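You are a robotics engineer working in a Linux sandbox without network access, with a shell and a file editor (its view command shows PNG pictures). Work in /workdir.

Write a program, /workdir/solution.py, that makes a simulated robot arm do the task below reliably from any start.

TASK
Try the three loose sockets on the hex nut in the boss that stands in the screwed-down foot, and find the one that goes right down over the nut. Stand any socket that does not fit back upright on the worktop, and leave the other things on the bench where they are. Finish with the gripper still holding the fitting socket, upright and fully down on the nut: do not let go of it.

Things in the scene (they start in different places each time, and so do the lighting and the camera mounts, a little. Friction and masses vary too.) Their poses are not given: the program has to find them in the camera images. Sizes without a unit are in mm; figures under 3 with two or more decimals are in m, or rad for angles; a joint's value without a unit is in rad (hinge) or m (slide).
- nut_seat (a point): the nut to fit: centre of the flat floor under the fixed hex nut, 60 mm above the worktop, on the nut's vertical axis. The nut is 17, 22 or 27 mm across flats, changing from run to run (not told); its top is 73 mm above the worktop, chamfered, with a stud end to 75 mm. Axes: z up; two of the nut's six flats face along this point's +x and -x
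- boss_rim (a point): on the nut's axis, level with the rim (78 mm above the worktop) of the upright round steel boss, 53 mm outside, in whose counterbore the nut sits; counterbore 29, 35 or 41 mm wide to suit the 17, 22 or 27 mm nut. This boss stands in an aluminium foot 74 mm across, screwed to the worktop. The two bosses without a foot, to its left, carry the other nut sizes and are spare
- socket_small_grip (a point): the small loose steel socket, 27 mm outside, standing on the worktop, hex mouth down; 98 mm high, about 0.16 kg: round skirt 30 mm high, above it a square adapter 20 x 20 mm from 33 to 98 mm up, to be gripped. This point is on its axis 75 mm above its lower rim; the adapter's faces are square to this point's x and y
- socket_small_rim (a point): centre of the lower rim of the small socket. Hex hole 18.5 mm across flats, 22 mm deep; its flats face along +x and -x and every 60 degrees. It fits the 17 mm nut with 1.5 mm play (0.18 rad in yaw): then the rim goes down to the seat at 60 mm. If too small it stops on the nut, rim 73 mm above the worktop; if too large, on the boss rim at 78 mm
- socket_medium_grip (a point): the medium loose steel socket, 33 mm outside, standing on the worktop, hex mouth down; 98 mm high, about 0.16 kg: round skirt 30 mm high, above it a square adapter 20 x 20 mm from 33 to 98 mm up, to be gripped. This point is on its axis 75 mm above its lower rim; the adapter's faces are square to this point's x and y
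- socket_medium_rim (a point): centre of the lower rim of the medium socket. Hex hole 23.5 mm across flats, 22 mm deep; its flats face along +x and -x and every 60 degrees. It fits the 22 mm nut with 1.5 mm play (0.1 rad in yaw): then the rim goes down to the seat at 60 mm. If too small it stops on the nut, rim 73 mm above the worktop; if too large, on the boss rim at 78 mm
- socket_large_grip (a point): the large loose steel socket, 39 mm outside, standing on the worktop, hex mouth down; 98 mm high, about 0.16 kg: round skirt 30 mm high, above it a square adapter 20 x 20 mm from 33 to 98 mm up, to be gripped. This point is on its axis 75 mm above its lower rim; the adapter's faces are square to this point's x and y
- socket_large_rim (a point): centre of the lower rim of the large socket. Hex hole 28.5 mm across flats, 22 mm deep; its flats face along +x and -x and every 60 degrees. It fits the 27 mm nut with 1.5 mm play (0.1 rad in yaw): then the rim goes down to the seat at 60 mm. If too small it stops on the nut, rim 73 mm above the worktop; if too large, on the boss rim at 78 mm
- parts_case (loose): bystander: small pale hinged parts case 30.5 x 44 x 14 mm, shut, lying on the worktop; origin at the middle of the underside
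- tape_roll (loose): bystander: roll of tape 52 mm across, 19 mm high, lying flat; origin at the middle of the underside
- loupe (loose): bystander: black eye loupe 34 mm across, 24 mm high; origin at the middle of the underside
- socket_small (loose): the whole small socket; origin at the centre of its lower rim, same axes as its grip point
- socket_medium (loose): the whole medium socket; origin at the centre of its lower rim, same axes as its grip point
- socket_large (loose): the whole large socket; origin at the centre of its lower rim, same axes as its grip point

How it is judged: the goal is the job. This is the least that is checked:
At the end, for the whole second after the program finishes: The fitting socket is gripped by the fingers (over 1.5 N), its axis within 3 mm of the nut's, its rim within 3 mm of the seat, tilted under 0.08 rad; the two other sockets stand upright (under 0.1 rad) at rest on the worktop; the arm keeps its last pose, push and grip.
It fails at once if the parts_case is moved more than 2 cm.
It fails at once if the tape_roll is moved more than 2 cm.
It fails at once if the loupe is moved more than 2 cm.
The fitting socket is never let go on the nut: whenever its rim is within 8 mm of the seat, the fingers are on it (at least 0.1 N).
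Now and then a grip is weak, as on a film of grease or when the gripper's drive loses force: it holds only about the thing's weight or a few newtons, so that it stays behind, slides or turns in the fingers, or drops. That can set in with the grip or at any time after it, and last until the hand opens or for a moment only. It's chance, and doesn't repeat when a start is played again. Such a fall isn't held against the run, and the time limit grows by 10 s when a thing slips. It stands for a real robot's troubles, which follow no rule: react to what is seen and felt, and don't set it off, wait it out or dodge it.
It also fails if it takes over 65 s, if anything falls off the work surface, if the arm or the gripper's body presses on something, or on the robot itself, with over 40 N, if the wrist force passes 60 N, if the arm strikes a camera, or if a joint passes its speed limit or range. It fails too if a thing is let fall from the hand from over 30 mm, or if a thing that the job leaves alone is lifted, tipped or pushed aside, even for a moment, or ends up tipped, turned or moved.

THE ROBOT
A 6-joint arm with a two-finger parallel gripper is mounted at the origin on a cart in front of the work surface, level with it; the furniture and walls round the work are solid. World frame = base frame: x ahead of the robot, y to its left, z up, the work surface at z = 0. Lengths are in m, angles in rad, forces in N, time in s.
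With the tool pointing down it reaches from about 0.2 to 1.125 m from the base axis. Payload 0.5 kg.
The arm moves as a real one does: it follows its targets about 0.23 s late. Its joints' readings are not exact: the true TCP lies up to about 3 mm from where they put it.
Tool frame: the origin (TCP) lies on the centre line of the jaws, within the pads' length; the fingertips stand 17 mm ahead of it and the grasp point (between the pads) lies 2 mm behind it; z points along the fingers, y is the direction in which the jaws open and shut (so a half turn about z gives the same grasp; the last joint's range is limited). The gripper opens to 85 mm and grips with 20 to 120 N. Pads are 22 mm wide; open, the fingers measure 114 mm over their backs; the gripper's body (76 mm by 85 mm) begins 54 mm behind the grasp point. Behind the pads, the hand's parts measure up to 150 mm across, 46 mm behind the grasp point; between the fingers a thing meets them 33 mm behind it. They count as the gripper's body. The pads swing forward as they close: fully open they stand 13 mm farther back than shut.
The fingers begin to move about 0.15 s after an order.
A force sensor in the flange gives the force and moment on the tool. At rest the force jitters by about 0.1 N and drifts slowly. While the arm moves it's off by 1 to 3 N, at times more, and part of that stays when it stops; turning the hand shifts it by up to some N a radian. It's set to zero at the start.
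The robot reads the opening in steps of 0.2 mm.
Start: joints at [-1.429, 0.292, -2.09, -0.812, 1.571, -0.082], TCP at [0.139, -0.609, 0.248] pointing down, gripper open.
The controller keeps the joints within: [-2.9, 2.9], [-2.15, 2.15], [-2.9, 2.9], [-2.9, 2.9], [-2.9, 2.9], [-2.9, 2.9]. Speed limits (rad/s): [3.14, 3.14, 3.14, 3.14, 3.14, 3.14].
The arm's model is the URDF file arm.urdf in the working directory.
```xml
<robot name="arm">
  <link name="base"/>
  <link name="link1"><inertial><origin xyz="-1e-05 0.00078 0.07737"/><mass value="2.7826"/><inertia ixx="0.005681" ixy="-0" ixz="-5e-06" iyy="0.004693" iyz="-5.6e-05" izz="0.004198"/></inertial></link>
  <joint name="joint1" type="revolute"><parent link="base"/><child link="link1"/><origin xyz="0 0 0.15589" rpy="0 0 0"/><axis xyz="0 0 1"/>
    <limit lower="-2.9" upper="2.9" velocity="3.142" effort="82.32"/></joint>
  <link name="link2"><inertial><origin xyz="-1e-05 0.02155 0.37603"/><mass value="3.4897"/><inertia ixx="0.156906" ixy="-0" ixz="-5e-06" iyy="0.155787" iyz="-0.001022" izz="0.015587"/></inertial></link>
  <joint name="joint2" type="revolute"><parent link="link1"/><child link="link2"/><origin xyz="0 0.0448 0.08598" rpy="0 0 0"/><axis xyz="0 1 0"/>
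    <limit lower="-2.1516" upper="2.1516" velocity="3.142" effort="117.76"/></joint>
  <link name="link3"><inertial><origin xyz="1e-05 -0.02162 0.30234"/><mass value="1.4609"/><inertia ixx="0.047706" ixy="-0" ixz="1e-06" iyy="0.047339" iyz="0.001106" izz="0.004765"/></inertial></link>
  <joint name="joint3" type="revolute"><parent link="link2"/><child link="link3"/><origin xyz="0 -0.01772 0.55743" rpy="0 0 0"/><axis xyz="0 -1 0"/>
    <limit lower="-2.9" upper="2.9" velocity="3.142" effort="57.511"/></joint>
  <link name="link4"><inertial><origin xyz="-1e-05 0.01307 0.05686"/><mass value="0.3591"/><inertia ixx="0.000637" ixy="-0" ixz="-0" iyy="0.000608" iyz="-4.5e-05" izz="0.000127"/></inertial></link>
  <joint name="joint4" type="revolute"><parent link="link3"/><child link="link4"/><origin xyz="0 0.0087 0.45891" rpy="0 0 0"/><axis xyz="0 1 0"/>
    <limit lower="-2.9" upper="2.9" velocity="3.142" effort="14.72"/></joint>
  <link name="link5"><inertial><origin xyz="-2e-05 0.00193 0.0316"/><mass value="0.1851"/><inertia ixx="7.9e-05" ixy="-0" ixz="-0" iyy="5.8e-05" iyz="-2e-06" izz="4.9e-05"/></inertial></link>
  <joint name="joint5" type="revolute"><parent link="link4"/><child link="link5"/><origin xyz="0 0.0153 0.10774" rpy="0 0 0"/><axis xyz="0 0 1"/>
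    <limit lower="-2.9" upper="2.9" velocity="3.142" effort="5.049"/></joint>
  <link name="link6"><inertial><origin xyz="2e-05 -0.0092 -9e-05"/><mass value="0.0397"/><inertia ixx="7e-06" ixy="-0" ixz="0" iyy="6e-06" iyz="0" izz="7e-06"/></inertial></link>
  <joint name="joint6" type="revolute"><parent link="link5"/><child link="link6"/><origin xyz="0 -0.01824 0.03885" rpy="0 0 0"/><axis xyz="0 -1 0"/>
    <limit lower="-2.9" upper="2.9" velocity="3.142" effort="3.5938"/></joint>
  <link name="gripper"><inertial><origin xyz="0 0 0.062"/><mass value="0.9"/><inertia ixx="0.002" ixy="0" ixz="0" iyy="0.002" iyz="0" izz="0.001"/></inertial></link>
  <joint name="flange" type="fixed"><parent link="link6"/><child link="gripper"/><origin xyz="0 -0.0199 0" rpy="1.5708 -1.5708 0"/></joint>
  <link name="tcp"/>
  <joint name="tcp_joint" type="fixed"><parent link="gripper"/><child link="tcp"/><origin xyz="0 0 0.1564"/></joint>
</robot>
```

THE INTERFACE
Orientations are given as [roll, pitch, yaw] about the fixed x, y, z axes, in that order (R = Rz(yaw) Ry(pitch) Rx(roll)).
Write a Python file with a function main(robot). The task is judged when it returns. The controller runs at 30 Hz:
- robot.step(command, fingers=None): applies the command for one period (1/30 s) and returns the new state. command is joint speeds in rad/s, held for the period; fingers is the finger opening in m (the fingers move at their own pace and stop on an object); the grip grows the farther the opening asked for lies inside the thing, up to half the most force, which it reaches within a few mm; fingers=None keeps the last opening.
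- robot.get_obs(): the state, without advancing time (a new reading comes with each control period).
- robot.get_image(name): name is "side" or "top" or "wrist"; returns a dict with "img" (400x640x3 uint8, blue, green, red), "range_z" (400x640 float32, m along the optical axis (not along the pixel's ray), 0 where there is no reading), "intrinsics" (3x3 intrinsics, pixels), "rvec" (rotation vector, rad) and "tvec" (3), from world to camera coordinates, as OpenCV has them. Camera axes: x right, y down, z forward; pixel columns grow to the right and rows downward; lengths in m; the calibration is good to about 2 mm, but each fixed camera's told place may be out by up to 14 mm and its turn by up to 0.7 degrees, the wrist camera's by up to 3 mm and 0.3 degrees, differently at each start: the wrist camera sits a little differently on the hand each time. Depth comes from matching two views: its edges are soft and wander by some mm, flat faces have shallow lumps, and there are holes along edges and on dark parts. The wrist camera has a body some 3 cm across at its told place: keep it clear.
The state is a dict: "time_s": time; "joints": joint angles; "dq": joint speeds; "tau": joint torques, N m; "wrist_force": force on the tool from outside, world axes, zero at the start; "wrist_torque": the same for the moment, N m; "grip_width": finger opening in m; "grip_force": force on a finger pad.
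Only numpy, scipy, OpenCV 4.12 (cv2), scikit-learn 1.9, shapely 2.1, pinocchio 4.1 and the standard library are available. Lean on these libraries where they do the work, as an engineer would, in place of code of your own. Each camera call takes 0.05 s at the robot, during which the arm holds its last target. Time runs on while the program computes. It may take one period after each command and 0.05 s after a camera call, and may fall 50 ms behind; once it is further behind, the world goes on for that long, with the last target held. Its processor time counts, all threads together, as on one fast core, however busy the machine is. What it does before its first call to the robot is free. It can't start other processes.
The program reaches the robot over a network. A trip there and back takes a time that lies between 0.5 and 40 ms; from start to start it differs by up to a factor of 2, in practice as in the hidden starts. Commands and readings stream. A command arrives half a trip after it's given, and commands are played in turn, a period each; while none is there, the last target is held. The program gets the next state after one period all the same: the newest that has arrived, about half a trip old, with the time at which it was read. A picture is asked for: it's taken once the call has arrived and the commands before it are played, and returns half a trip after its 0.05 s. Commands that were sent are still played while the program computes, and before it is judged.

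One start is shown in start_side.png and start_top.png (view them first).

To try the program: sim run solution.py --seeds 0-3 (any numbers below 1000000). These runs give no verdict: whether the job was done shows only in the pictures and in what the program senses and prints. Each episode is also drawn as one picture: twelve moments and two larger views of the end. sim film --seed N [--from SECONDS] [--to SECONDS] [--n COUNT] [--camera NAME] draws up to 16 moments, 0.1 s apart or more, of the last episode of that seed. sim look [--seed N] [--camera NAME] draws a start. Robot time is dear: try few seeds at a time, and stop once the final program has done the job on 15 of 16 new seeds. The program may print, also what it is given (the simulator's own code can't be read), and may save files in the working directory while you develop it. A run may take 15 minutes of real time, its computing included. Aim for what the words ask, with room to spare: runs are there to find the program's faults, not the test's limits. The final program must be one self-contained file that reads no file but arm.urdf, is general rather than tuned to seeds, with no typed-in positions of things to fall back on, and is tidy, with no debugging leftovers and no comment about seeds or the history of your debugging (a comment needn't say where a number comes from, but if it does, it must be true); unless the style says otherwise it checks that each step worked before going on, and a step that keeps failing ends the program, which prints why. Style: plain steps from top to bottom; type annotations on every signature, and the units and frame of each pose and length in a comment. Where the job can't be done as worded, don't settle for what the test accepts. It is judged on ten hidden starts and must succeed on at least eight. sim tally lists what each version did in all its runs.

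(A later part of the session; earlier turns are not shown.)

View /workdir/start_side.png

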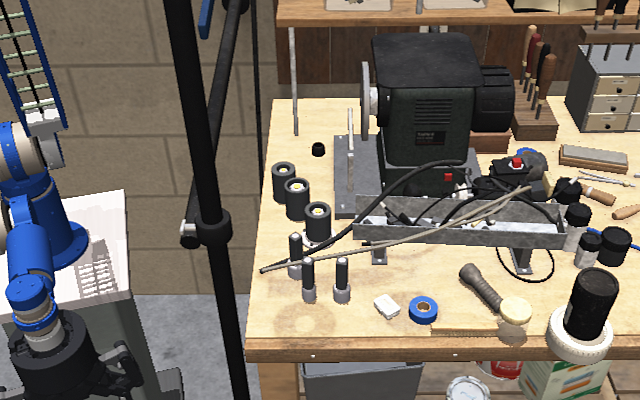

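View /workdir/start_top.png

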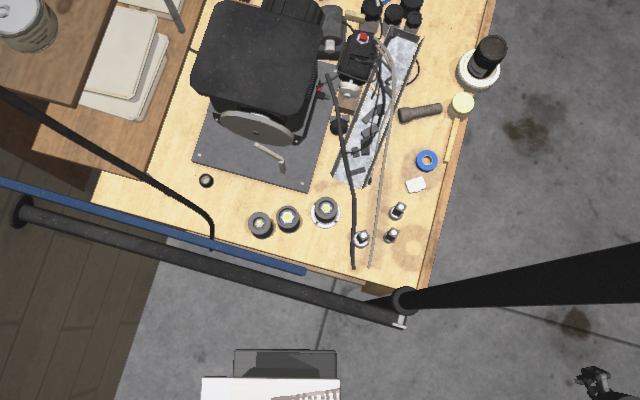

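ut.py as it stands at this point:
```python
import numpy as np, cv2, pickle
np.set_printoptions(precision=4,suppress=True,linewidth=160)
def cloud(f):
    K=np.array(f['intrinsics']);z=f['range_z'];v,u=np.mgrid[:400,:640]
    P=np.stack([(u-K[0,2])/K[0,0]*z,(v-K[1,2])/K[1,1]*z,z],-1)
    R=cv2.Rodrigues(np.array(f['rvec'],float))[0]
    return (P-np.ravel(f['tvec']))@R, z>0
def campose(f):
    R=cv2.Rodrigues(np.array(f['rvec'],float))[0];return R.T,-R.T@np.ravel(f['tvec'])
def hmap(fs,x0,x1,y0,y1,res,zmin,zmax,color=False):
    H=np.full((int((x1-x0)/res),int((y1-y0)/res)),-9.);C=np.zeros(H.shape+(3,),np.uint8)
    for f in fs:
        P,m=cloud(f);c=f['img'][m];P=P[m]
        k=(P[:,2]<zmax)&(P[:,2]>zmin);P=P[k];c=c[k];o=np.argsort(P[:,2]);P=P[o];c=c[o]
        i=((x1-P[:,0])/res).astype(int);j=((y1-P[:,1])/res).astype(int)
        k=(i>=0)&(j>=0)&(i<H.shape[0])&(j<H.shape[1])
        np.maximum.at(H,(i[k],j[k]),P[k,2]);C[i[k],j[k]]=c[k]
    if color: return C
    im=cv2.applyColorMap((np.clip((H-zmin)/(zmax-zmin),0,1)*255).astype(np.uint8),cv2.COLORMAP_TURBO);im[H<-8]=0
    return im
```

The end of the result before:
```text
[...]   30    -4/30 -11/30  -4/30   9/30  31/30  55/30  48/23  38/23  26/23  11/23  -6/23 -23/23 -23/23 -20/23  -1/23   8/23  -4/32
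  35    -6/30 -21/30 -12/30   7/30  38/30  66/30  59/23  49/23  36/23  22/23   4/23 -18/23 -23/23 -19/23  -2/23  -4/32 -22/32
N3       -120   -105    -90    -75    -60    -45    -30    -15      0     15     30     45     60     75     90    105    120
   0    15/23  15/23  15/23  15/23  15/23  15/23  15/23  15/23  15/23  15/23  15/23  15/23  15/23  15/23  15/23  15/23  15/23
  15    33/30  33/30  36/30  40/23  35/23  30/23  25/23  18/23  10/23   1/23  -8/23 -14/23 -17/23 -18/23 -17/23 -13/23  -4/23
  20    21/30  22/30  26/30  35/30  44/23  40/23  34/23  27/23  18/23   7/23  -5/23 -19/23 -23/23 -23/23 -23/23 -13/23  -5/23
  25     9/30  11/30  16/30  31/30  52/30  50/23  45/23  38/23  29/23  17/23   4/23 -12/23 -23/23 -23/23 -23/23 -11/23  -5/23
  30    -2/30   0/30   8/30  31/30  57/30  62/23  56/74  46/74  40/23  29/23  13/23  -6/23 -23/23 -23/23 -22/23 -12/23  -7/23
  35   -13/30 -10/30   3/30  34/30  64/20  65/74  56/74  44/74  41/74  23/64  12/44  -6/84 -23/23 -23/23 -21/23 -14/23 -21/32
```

```bash
cd /workdir; cat > scan.py <<'E'
def pose(q1,r,z,yaw,tilt=0): return down([r*np.cos(q1)-.051*np.sin(q1),r*np.sin(q1)+.051*np.cos(q1),z],yaw,tilt)
W=[(pose(-1.1,.27,.31,-1.1),1.5,0),(pose(-.53,.27,.29,-.5),1.,0),(pose(-.5,.43,.27,-.45),1.,0),(pose(-.44,.54,.22,-.3),1.,1),
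(down([.49,-.24,.19],.3,.52),1.2,1),(down([.47,-.265,.135],.3,.52),1.,1),(down([.49,-.24,.19],.3,.52),1.,0),(down([.535,-.13,.2],-.8,.52),1.5,1),(down([.535,-.13,.15],-.8,.52),1.,1)]
def main(robot):
    import os
    a=A(robot);a.shot()
    for T,t,s in W:
        a.movej(ik(T,a.q),t,.04)
        if s: a.wait(.6);a.shot()
    pickle.dump((a.shots,a.log),open('d/s%d.pkl'%int(a.shots[0]['top']['img'].sum()%1000),'wb'))
E
cat clr.py scan.py | sed "s/^if __name__.*/if 0:/" > c.py; cat >> c.py <<'E'
q=Q0
for T,t,s in W:
    q1=ik(T,q);print(q1.round(2),min(clear(q+(q1-q)*u,True) for u in np.linspace(0,1,30)));q=q1
E
python3 c.py
```

```text
[-1.1  -0.53 -2.6  -0.5   1.57 -0.  ] (np.float64(0.05229102042943955), 7, np.int64(0))
[-0.53 -0.49 -2.63 -0.57  1.57 -0.03] (np.float64(0.0482720692951593), 6, np.int64(3))
[-0.5  -0.06 -2.44 -0.81  1.57 -0.05] (np.float64(0.021609602541030778), 6, np.int64(3))
[-0.44  0.22 -2.29 -0.94  1.57 -0.14] (np.float64(0.015338152176226721), 4, np.int64(3))
[-0.43  0.34 -2.1  -0.47  1.23 -0.66] (np.float64(0.031007397471807776), 4, np.int64(3))
[-0.48  0.43 -2.16 -0.63  1.21 -0.71] (np.float64(0.022856841887057642), 3, np.int64(0))
[-0.43  0.34 -2.1  -0.47  1.23 -0.66] (np.float64(0.022856841887057642), 3, np.int64(0))
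[-0.4   0.34 -2.04 -0.32  1.77  0.35] (np.float64(0.04762413998266013), 3, np.int64(0))
[-0.4   0.41 -2.08 -0.43  1.77  0.35] (np.float64(0.05033439055911204), 2, np.int64(3))
```

```bash
cd /workdir; cat lib.py scan.py > t.py; sim run t.py --seeds 0-3; ls d; python3 -c "
from ut import *
import glob
F=sorted(glob.glob('d/s[0-9]*.pkl'))
A=[pickle.load(open(f,'rb'))[0] for f in F]
cv2.imwrite('a.png',np.vstack([np.hstack([S[i]['wrist']['img'] for S in A[:3]]) for i in range(1,6)]))
cv2.imwrite('b.png',np.vstack([np.hstack([A[0][i][n]['img'] for i in (1,3,5)]) for n in ('side','top')]))
"
```

View /workdir/a.png

View /workdir/b.png

```text
seed 0: ran (15.5 s, 0.06 s of it while the program computed)
  peaks (forces smoothed over 0.04 s; joint_speed as a share of its limit): {'wrist_N': 1.0, 'joint_speed': 0.37}
seed 1: ran (15.42 s)
  peaks (forces smoothed over 0.04 s; joint_speed as a share of its limit): {'wrist_N': 1.0, 'joint_speed': 0.37}
seed 2: ran (15.42 s)
  peaks (forces smoothed over 0.04 s; joint_speed as a share of its limit): {'wrist_N': 1.0, 'joint_speed': 0.37}
seed 3: ran (15.43 s)
  peaks (forces smoothed over 0.04 s; joint_speed as a share of its limit): {'wrist_N': 1.0, 'joint_speed': 0.37}
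seed 0 drawn, picture: /workdir/pics/film_10_0.png
seed 1 drawn, picture: /workdir/pics/film_10_1.png
seed 2 drawn, picture: /workdir/pics/film_10_2.png
seed 3 drawn, picture: /workdir/pics/film_10_3.png
4 run
g0.pkl
g1.pkl
g2.pkl
g3.pkl
s654.pkl
s758.pkl
s797.pkl
s90.pkl
scan.pkl
scan2.pkl
```

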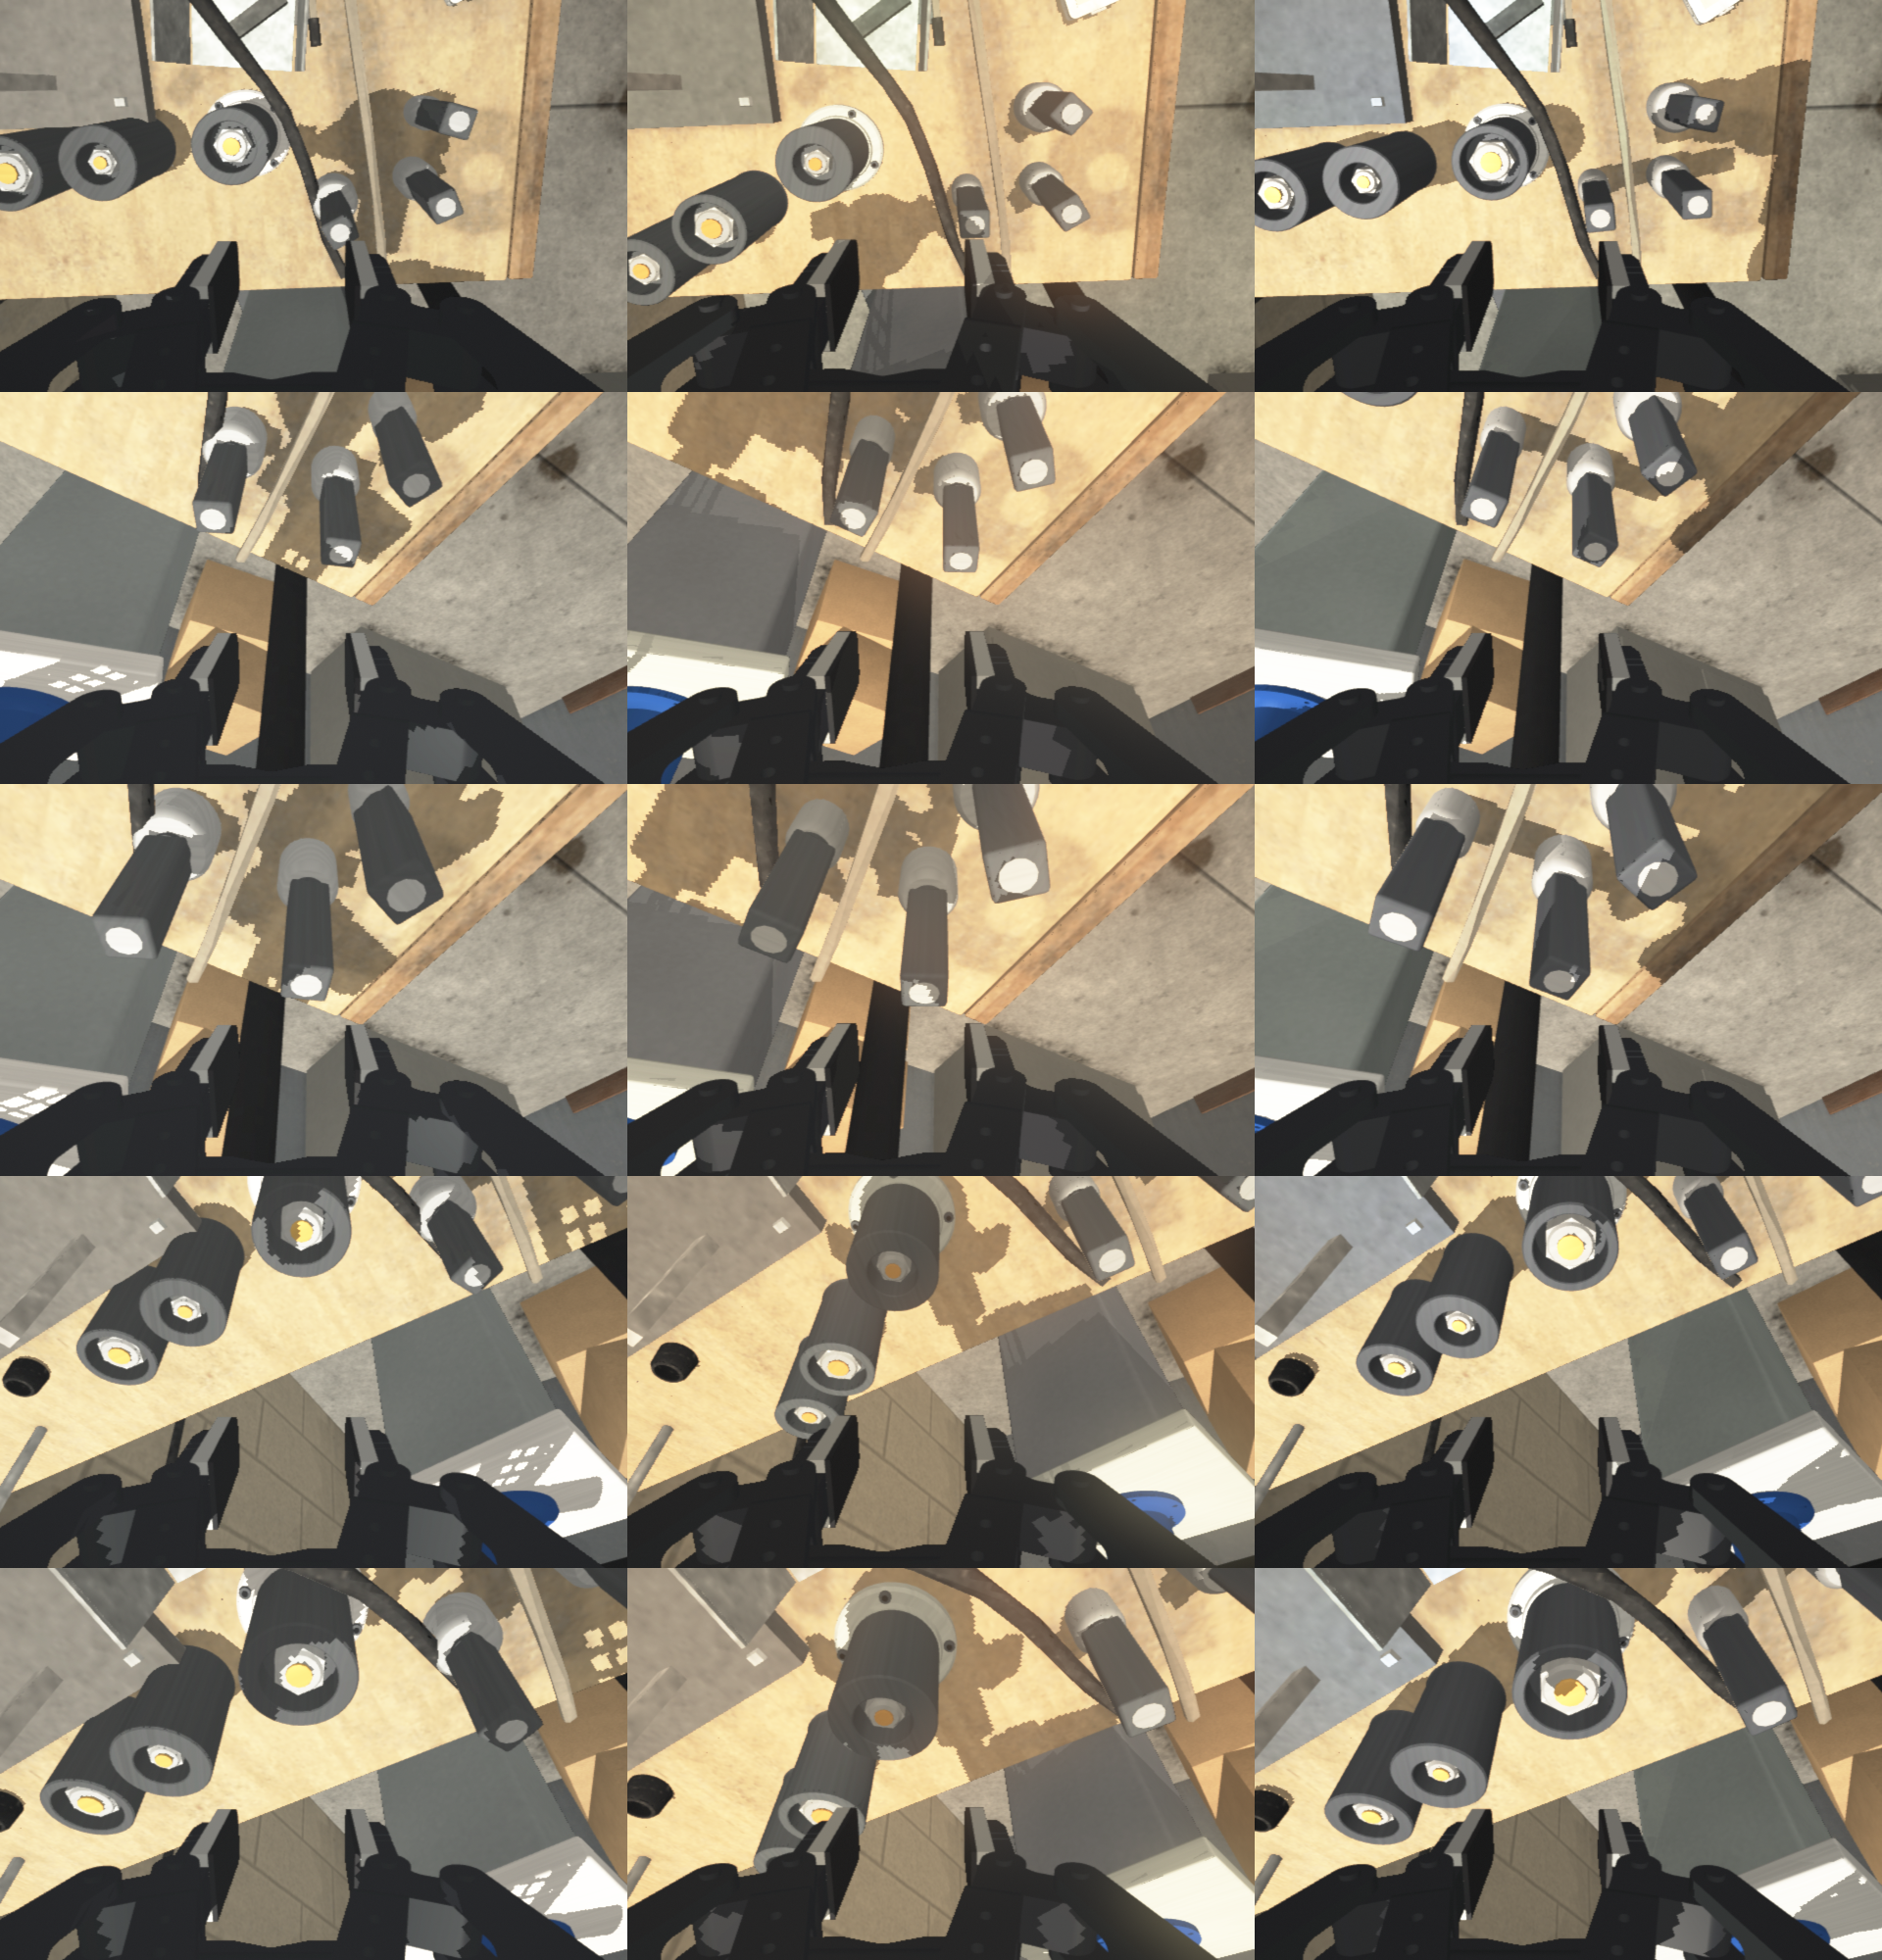

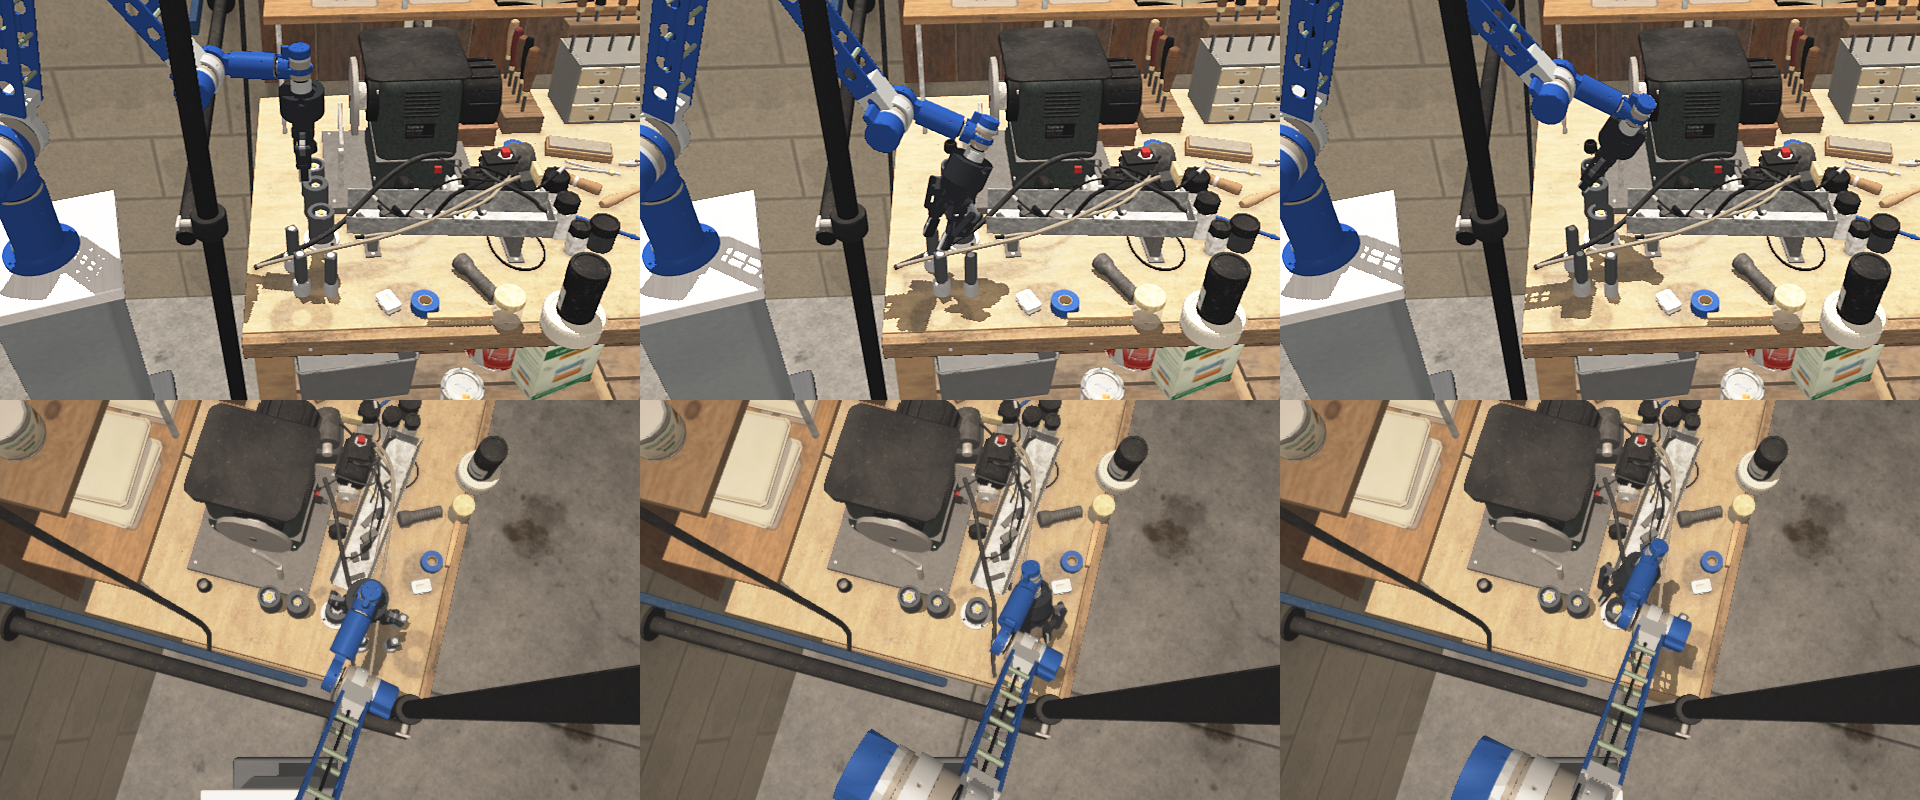

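```bash
cd /workdir; python3 -c "
from ut import *
import glob
F=sorted(glob.glob('d/s[0-9]*.pkl'))
A=[pickle.load(open(f,'rb'))[0] for f in F]
def hz(f):
    P,m=cloud(f);im=cv2.applyColorMap((np.clip((P[...,2]+.01)/.115,0,1)*255).astype(np.uint8),cv2.COLORMAP_TURBO);im[~m]=0;return im
Z=lambda im,s:cv2.resize(im,None,fx=s,fy=s,interpolation=cv2.INTER_CUBIC)
cv2.imwrite('a.png',np.vstack([np.hstack([Z(g(A[k][1]['wrist'])[60:260,130:510],2.5) for g in (lambda f:f['img'],hz)]) for k in range(4)]))
cv2.imwrite('b.png',np.vstack([np.hstack([Z(g(A[k][i]['wrist'])[:230,200:420],2.2) for i in (3,5) for g in (lambda f:f['img'],hz)]) for k in range(4)]))
for S in A:
  for D in S[1:]:
    P,m=cloud(D['wrist']);p=P[m];p=p[(abs(p[:,2])<.008)&(p[:,0]>.42)]
    c=np.linalg.lstsq(np.c_[p[:,:2]-[.5,-.2],np.ones(len(p))],p[:,2],rcond=None)[0]
    print(c,np.median(p[:,2]).round(4),p[:,2].std().round(4),D['obs']['joints']-D['cmd'],D['obs']['wrist_force'])
"
```

View /workdir/a.png

View /workdir/b.png

```text
[ 0.0015  0.007  -0.0021] -0.0022 0.0019 [-0.     -0.0011  0.0011 -0.0006 -0.      0.0001] [-8.5796 -2.6292 -0.364 ]
[-0.0039  0.0051 -0.0003] -0.0005 0.0015 [ 0.     -0.0009  0.0011 -0.0007  0.0001  0.0001] [-9.6946 -6.4165  3.4901]
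[-0.0031  0.0068  0.0001] -0.0004 0.0015 [ 0.0001 -0.0009  0.0013 -0.0005 -0.      0.0001] [-9.6592 -6.8928  4.1421]
[0.0072 0.0007 0.0002] 0.0003 0.0016 [-0.     -0.0007  0.0012 -0.0005 -0.0001  0.    ] [-4.2145 -0.4736  3.4753]
[0.0062 0.0018 0.0002] 0.0002 0.0017 [ 0.     -0.0009  0.0012 -0.0005 -0.0001  0.    ] [-4.3058 -0.5711  3.6798]
[-0.0015  0.0047 -0.0003] -0.0005 0.0017 [-0.0001 -0.0012  0.0011 -0.0005 -0.      0.    ] [2.1551 5.4641 0.4997]
[-0.004   0.0028  0.0007] 0.0006 0.0013 [-0.     -0.0009  0.0012 -0.0007  0.      0.    ] [ 2.5544  9.0023 -2.8313]
[-0.0028  0.0041  0.0007] 0.0004 0.0013 [ 0.0001 -0.0009  0.0013 -0.0005  0.      0.    ] [ 2.2161  8.9525 -2.7351]
[ 0.0031 -0.0006  0.0013] 0.0011 0.0014 [-0.     -0.0008  0.0012 -0.0005 -0.0001 -0.    ] [ 3.0629  0.9418 -3.2021]
[ 0.003  -0.0005  0.0012] 0.0009 0.0015 [ 0.     -0.0009  0.0013 -0.0005 -0.      0.    ] [ 3.3566  2.1862 -3.1282]
[ 0.0011  0.0007 -0.0015] -0.0018 0.0018 [-0.0001 -0.0012  0.0011 -0.0005  0.     -0.    ] [-0.3474  2.1232  0.3651]
[-0.0009 -0.0014  0.0001] 0.0 0.0013 [ 0.     -0.0009  0.0012 -0.0007  0.0001  0.    ] [-1.1214  3.0161 -0.4627]
[-0.0007 -0.0001 -0.    ] -0.0001 0.0013 [ 0.0001 -0.0009  0.0013 -0.0005  0.     -0.0001] [-0.4234  2.5219 -0.4446]
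[-0.0002 -0.0043  0.0012] -0.0 0.0018 [-0.0001 -0.0008  0.0012 -0.0005 -0.     -0.0001] [ 0.5943  0.3288 -1.0017]
[-0.0017 -0.0032  0.001 ] 0.0002 0.0018 [-0.0001 -0.0009  0.0013 -0.0006  0.     -0.    ] [ 0.7813  0.5641 -1.2942]
[-0.0023  0.0052  0.0002] 0.0001 0.0016 [-0.0001 -0.0012  0.0011 -0.0005  0.     -0.    ] [-1.626   0.268  -1.1782]
[-0.0008  0.004   0.0007] 0.0005 0.0013 [ 0.     -0.0009  0.0012 -0.0006  0.      0.    ] [-2.485  -0.4362 -0.1805]
[-0.0021  0.0049  0.0007] 0.0003 0.0013 [ 0.0001 -0.0009  0.0013 -0.0005 -0.     -0.    ] [-2.2583  0.0688 -0.4152]
[0.0009 0.0005 0.001 ] 0.001 0.0014 [-0.0001 -0.0008  0.0012 -0.0006 -0.0001 -0.0001] [-1.0187 -0.1046 -0.5144]
[-0.0003  0.0009  0.0009] 0.0008 0.0015 [ 0.     -0.0009  0.0013 -0.0006 -0.     -0.    ] [-0.8404  0.4698 -0.021 ]
```

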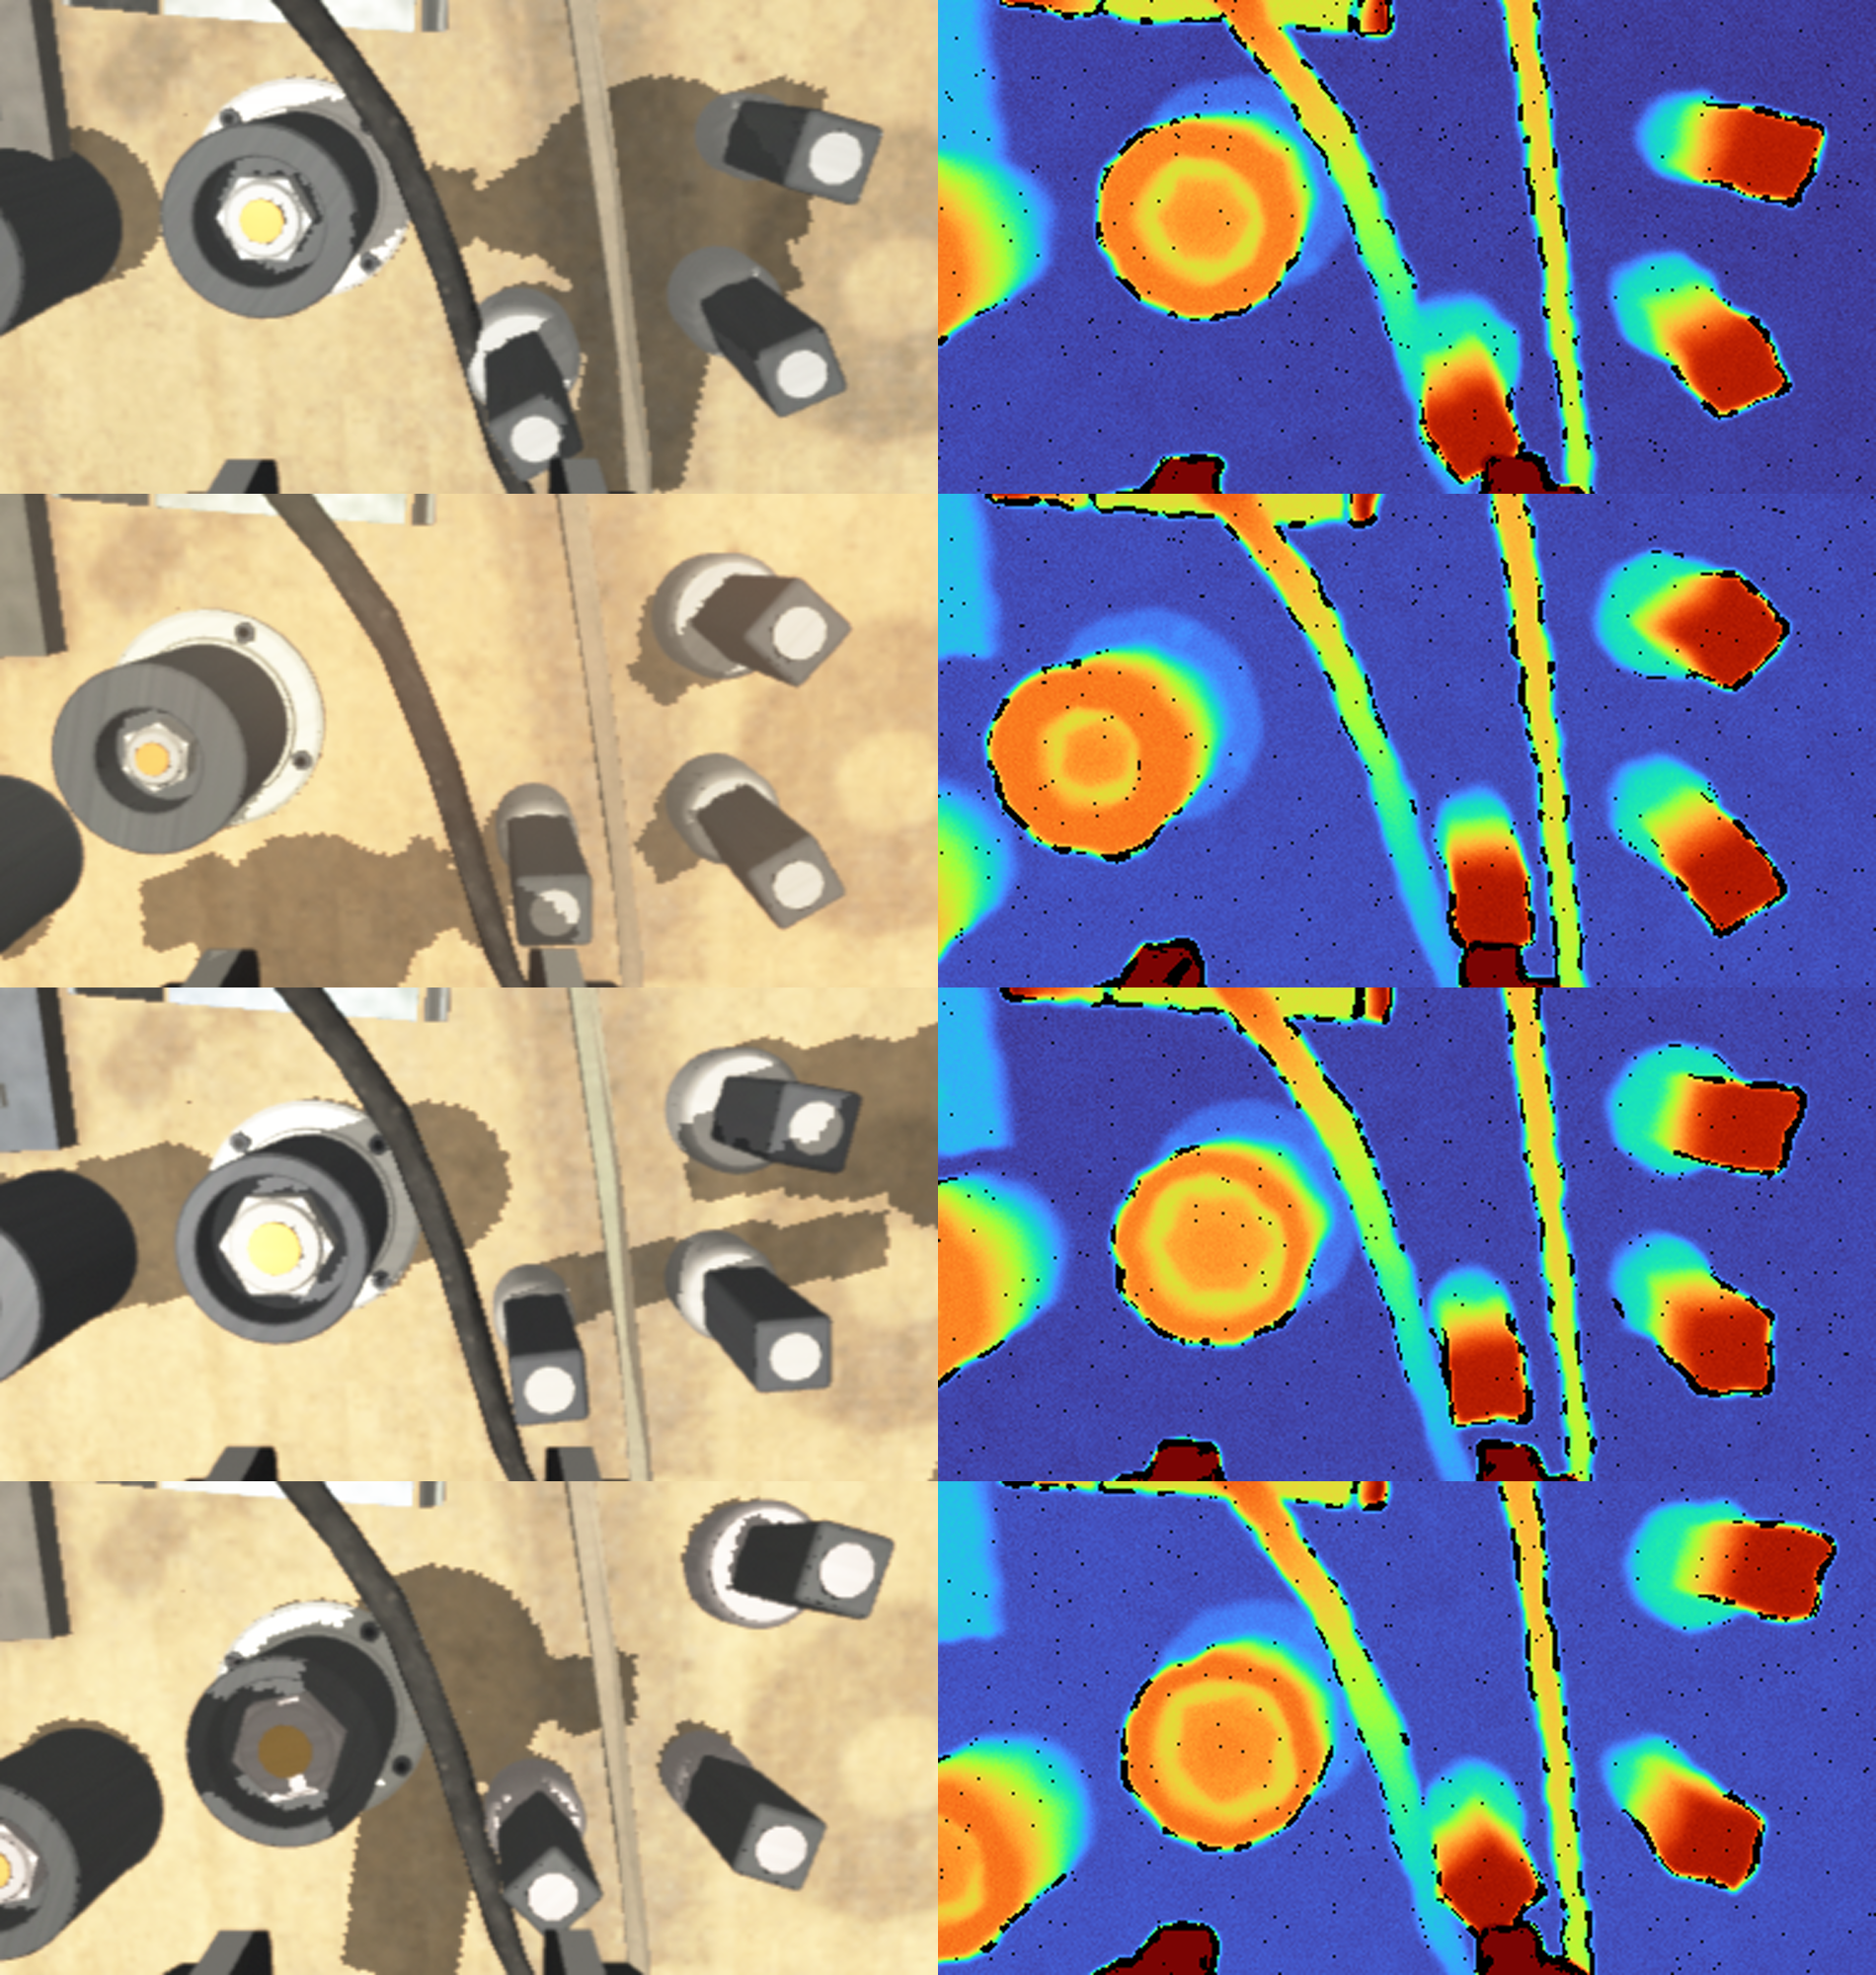

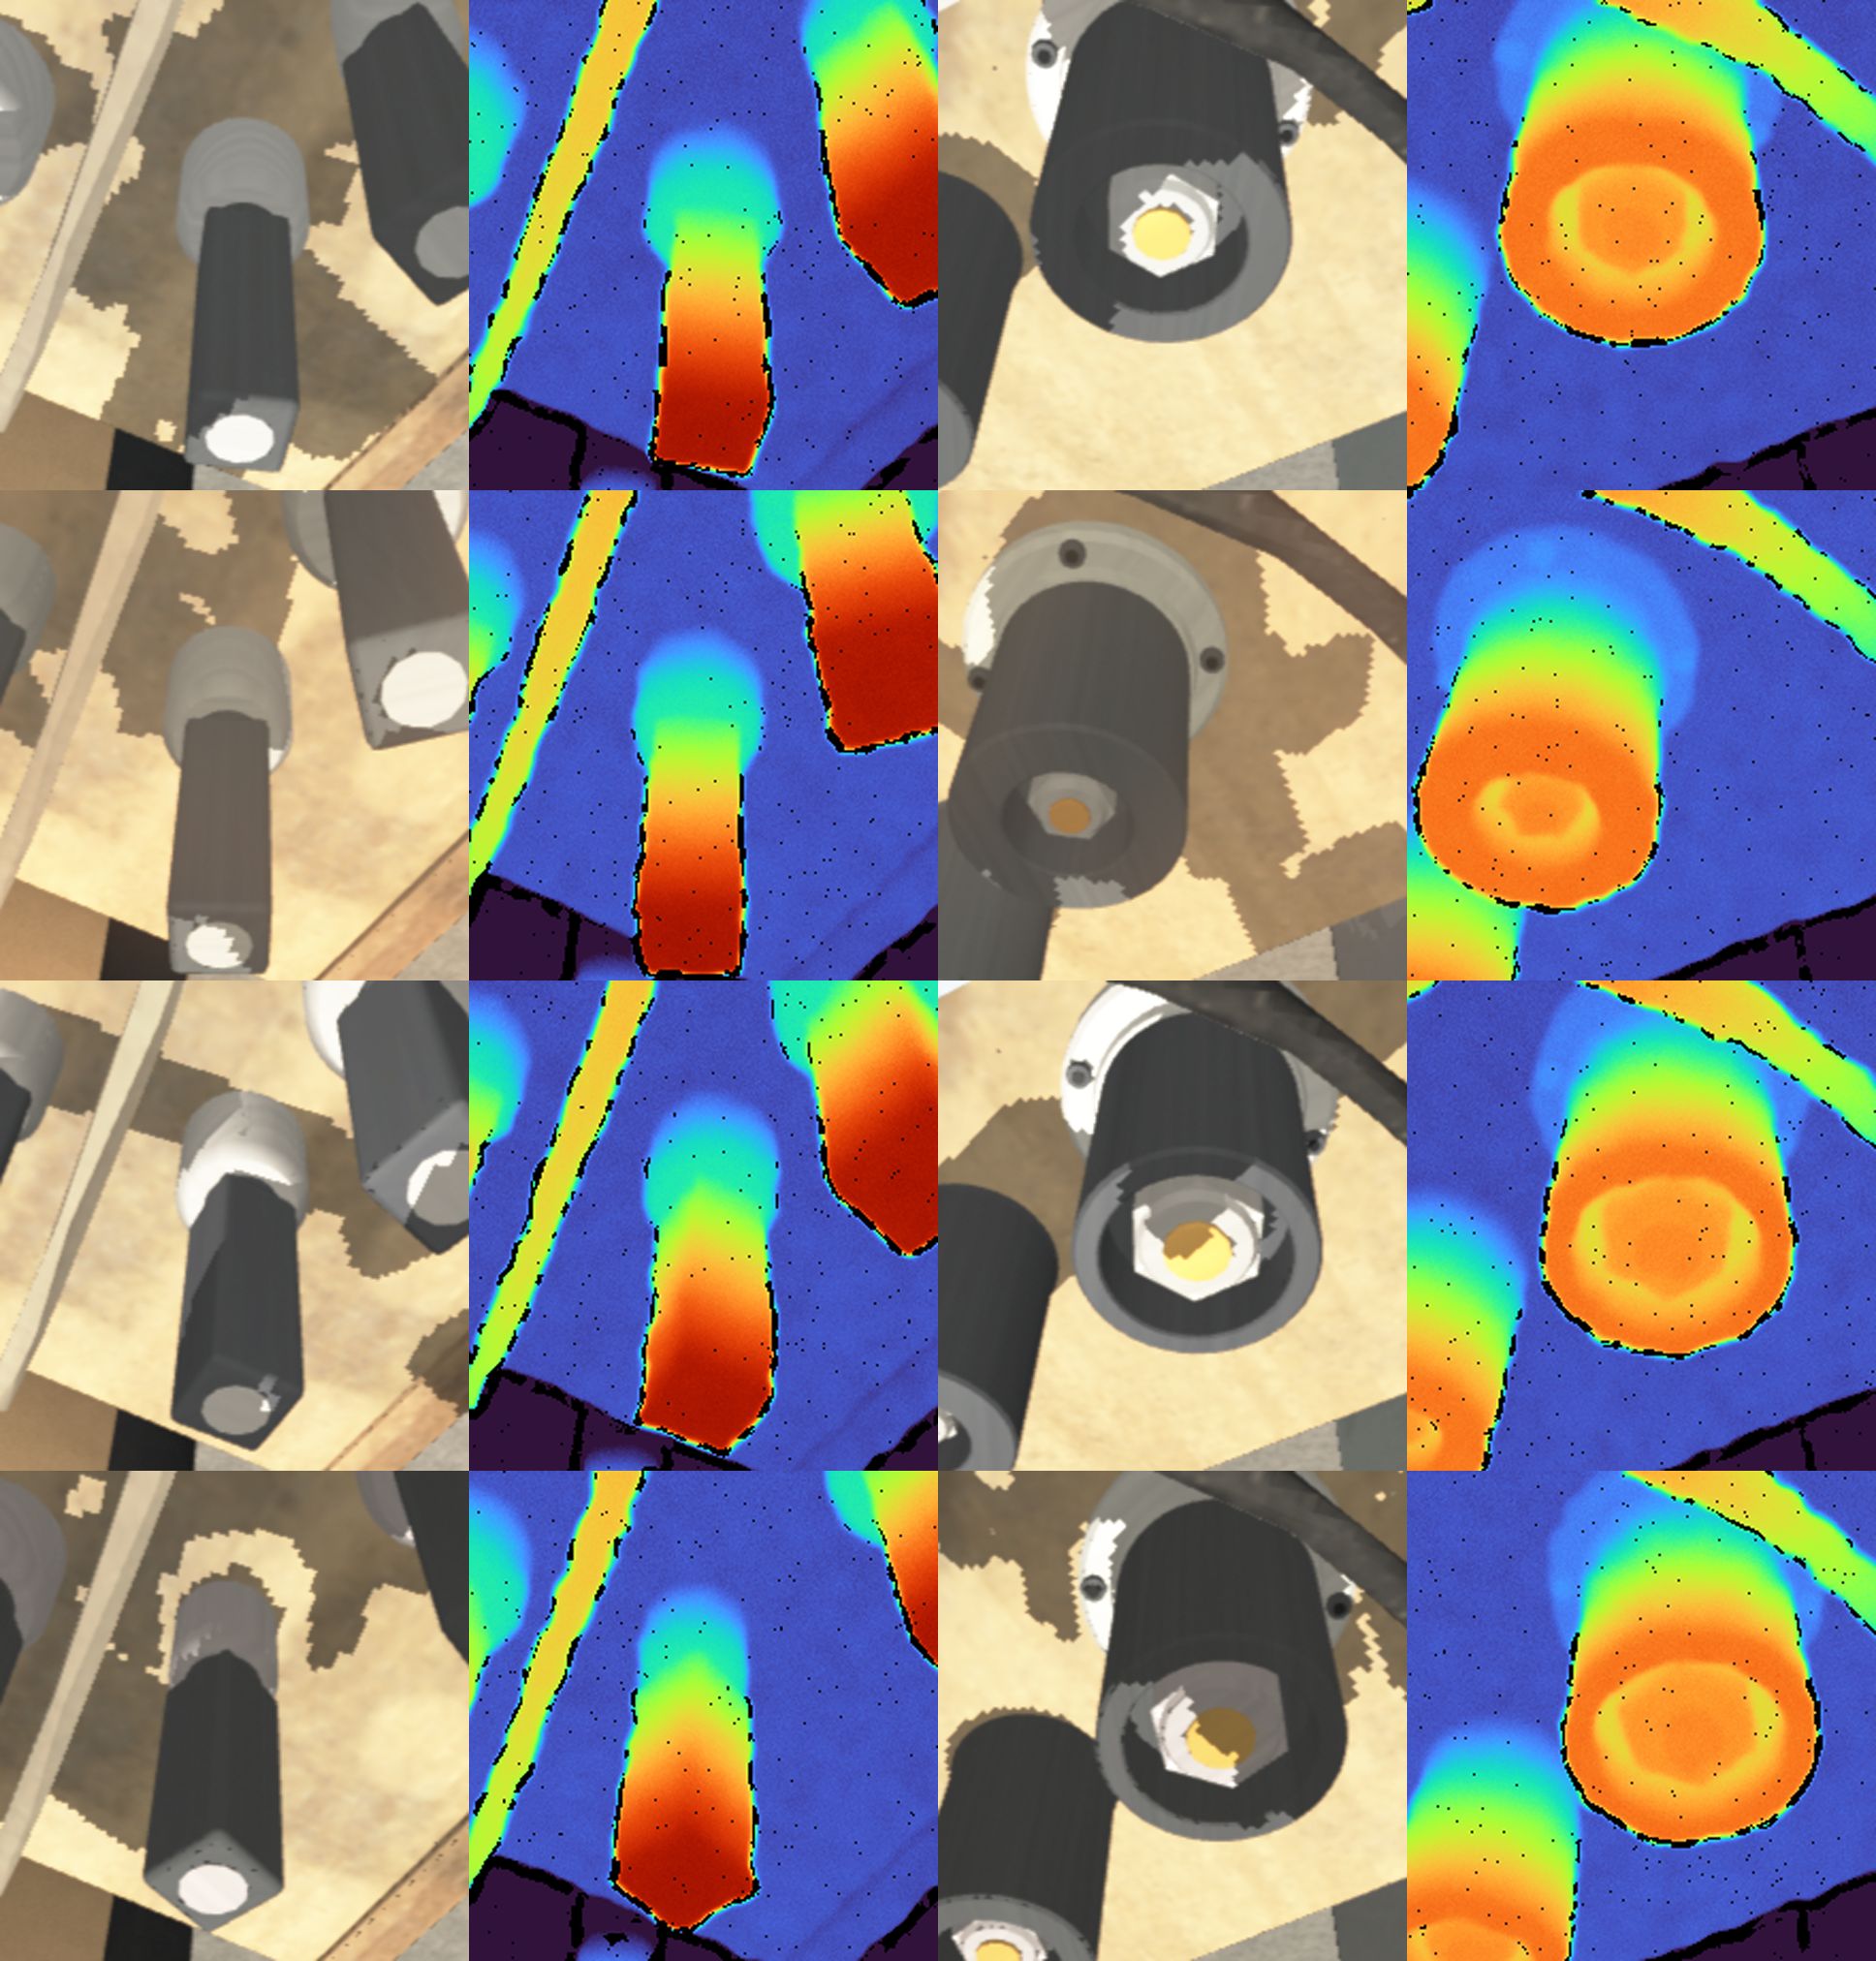

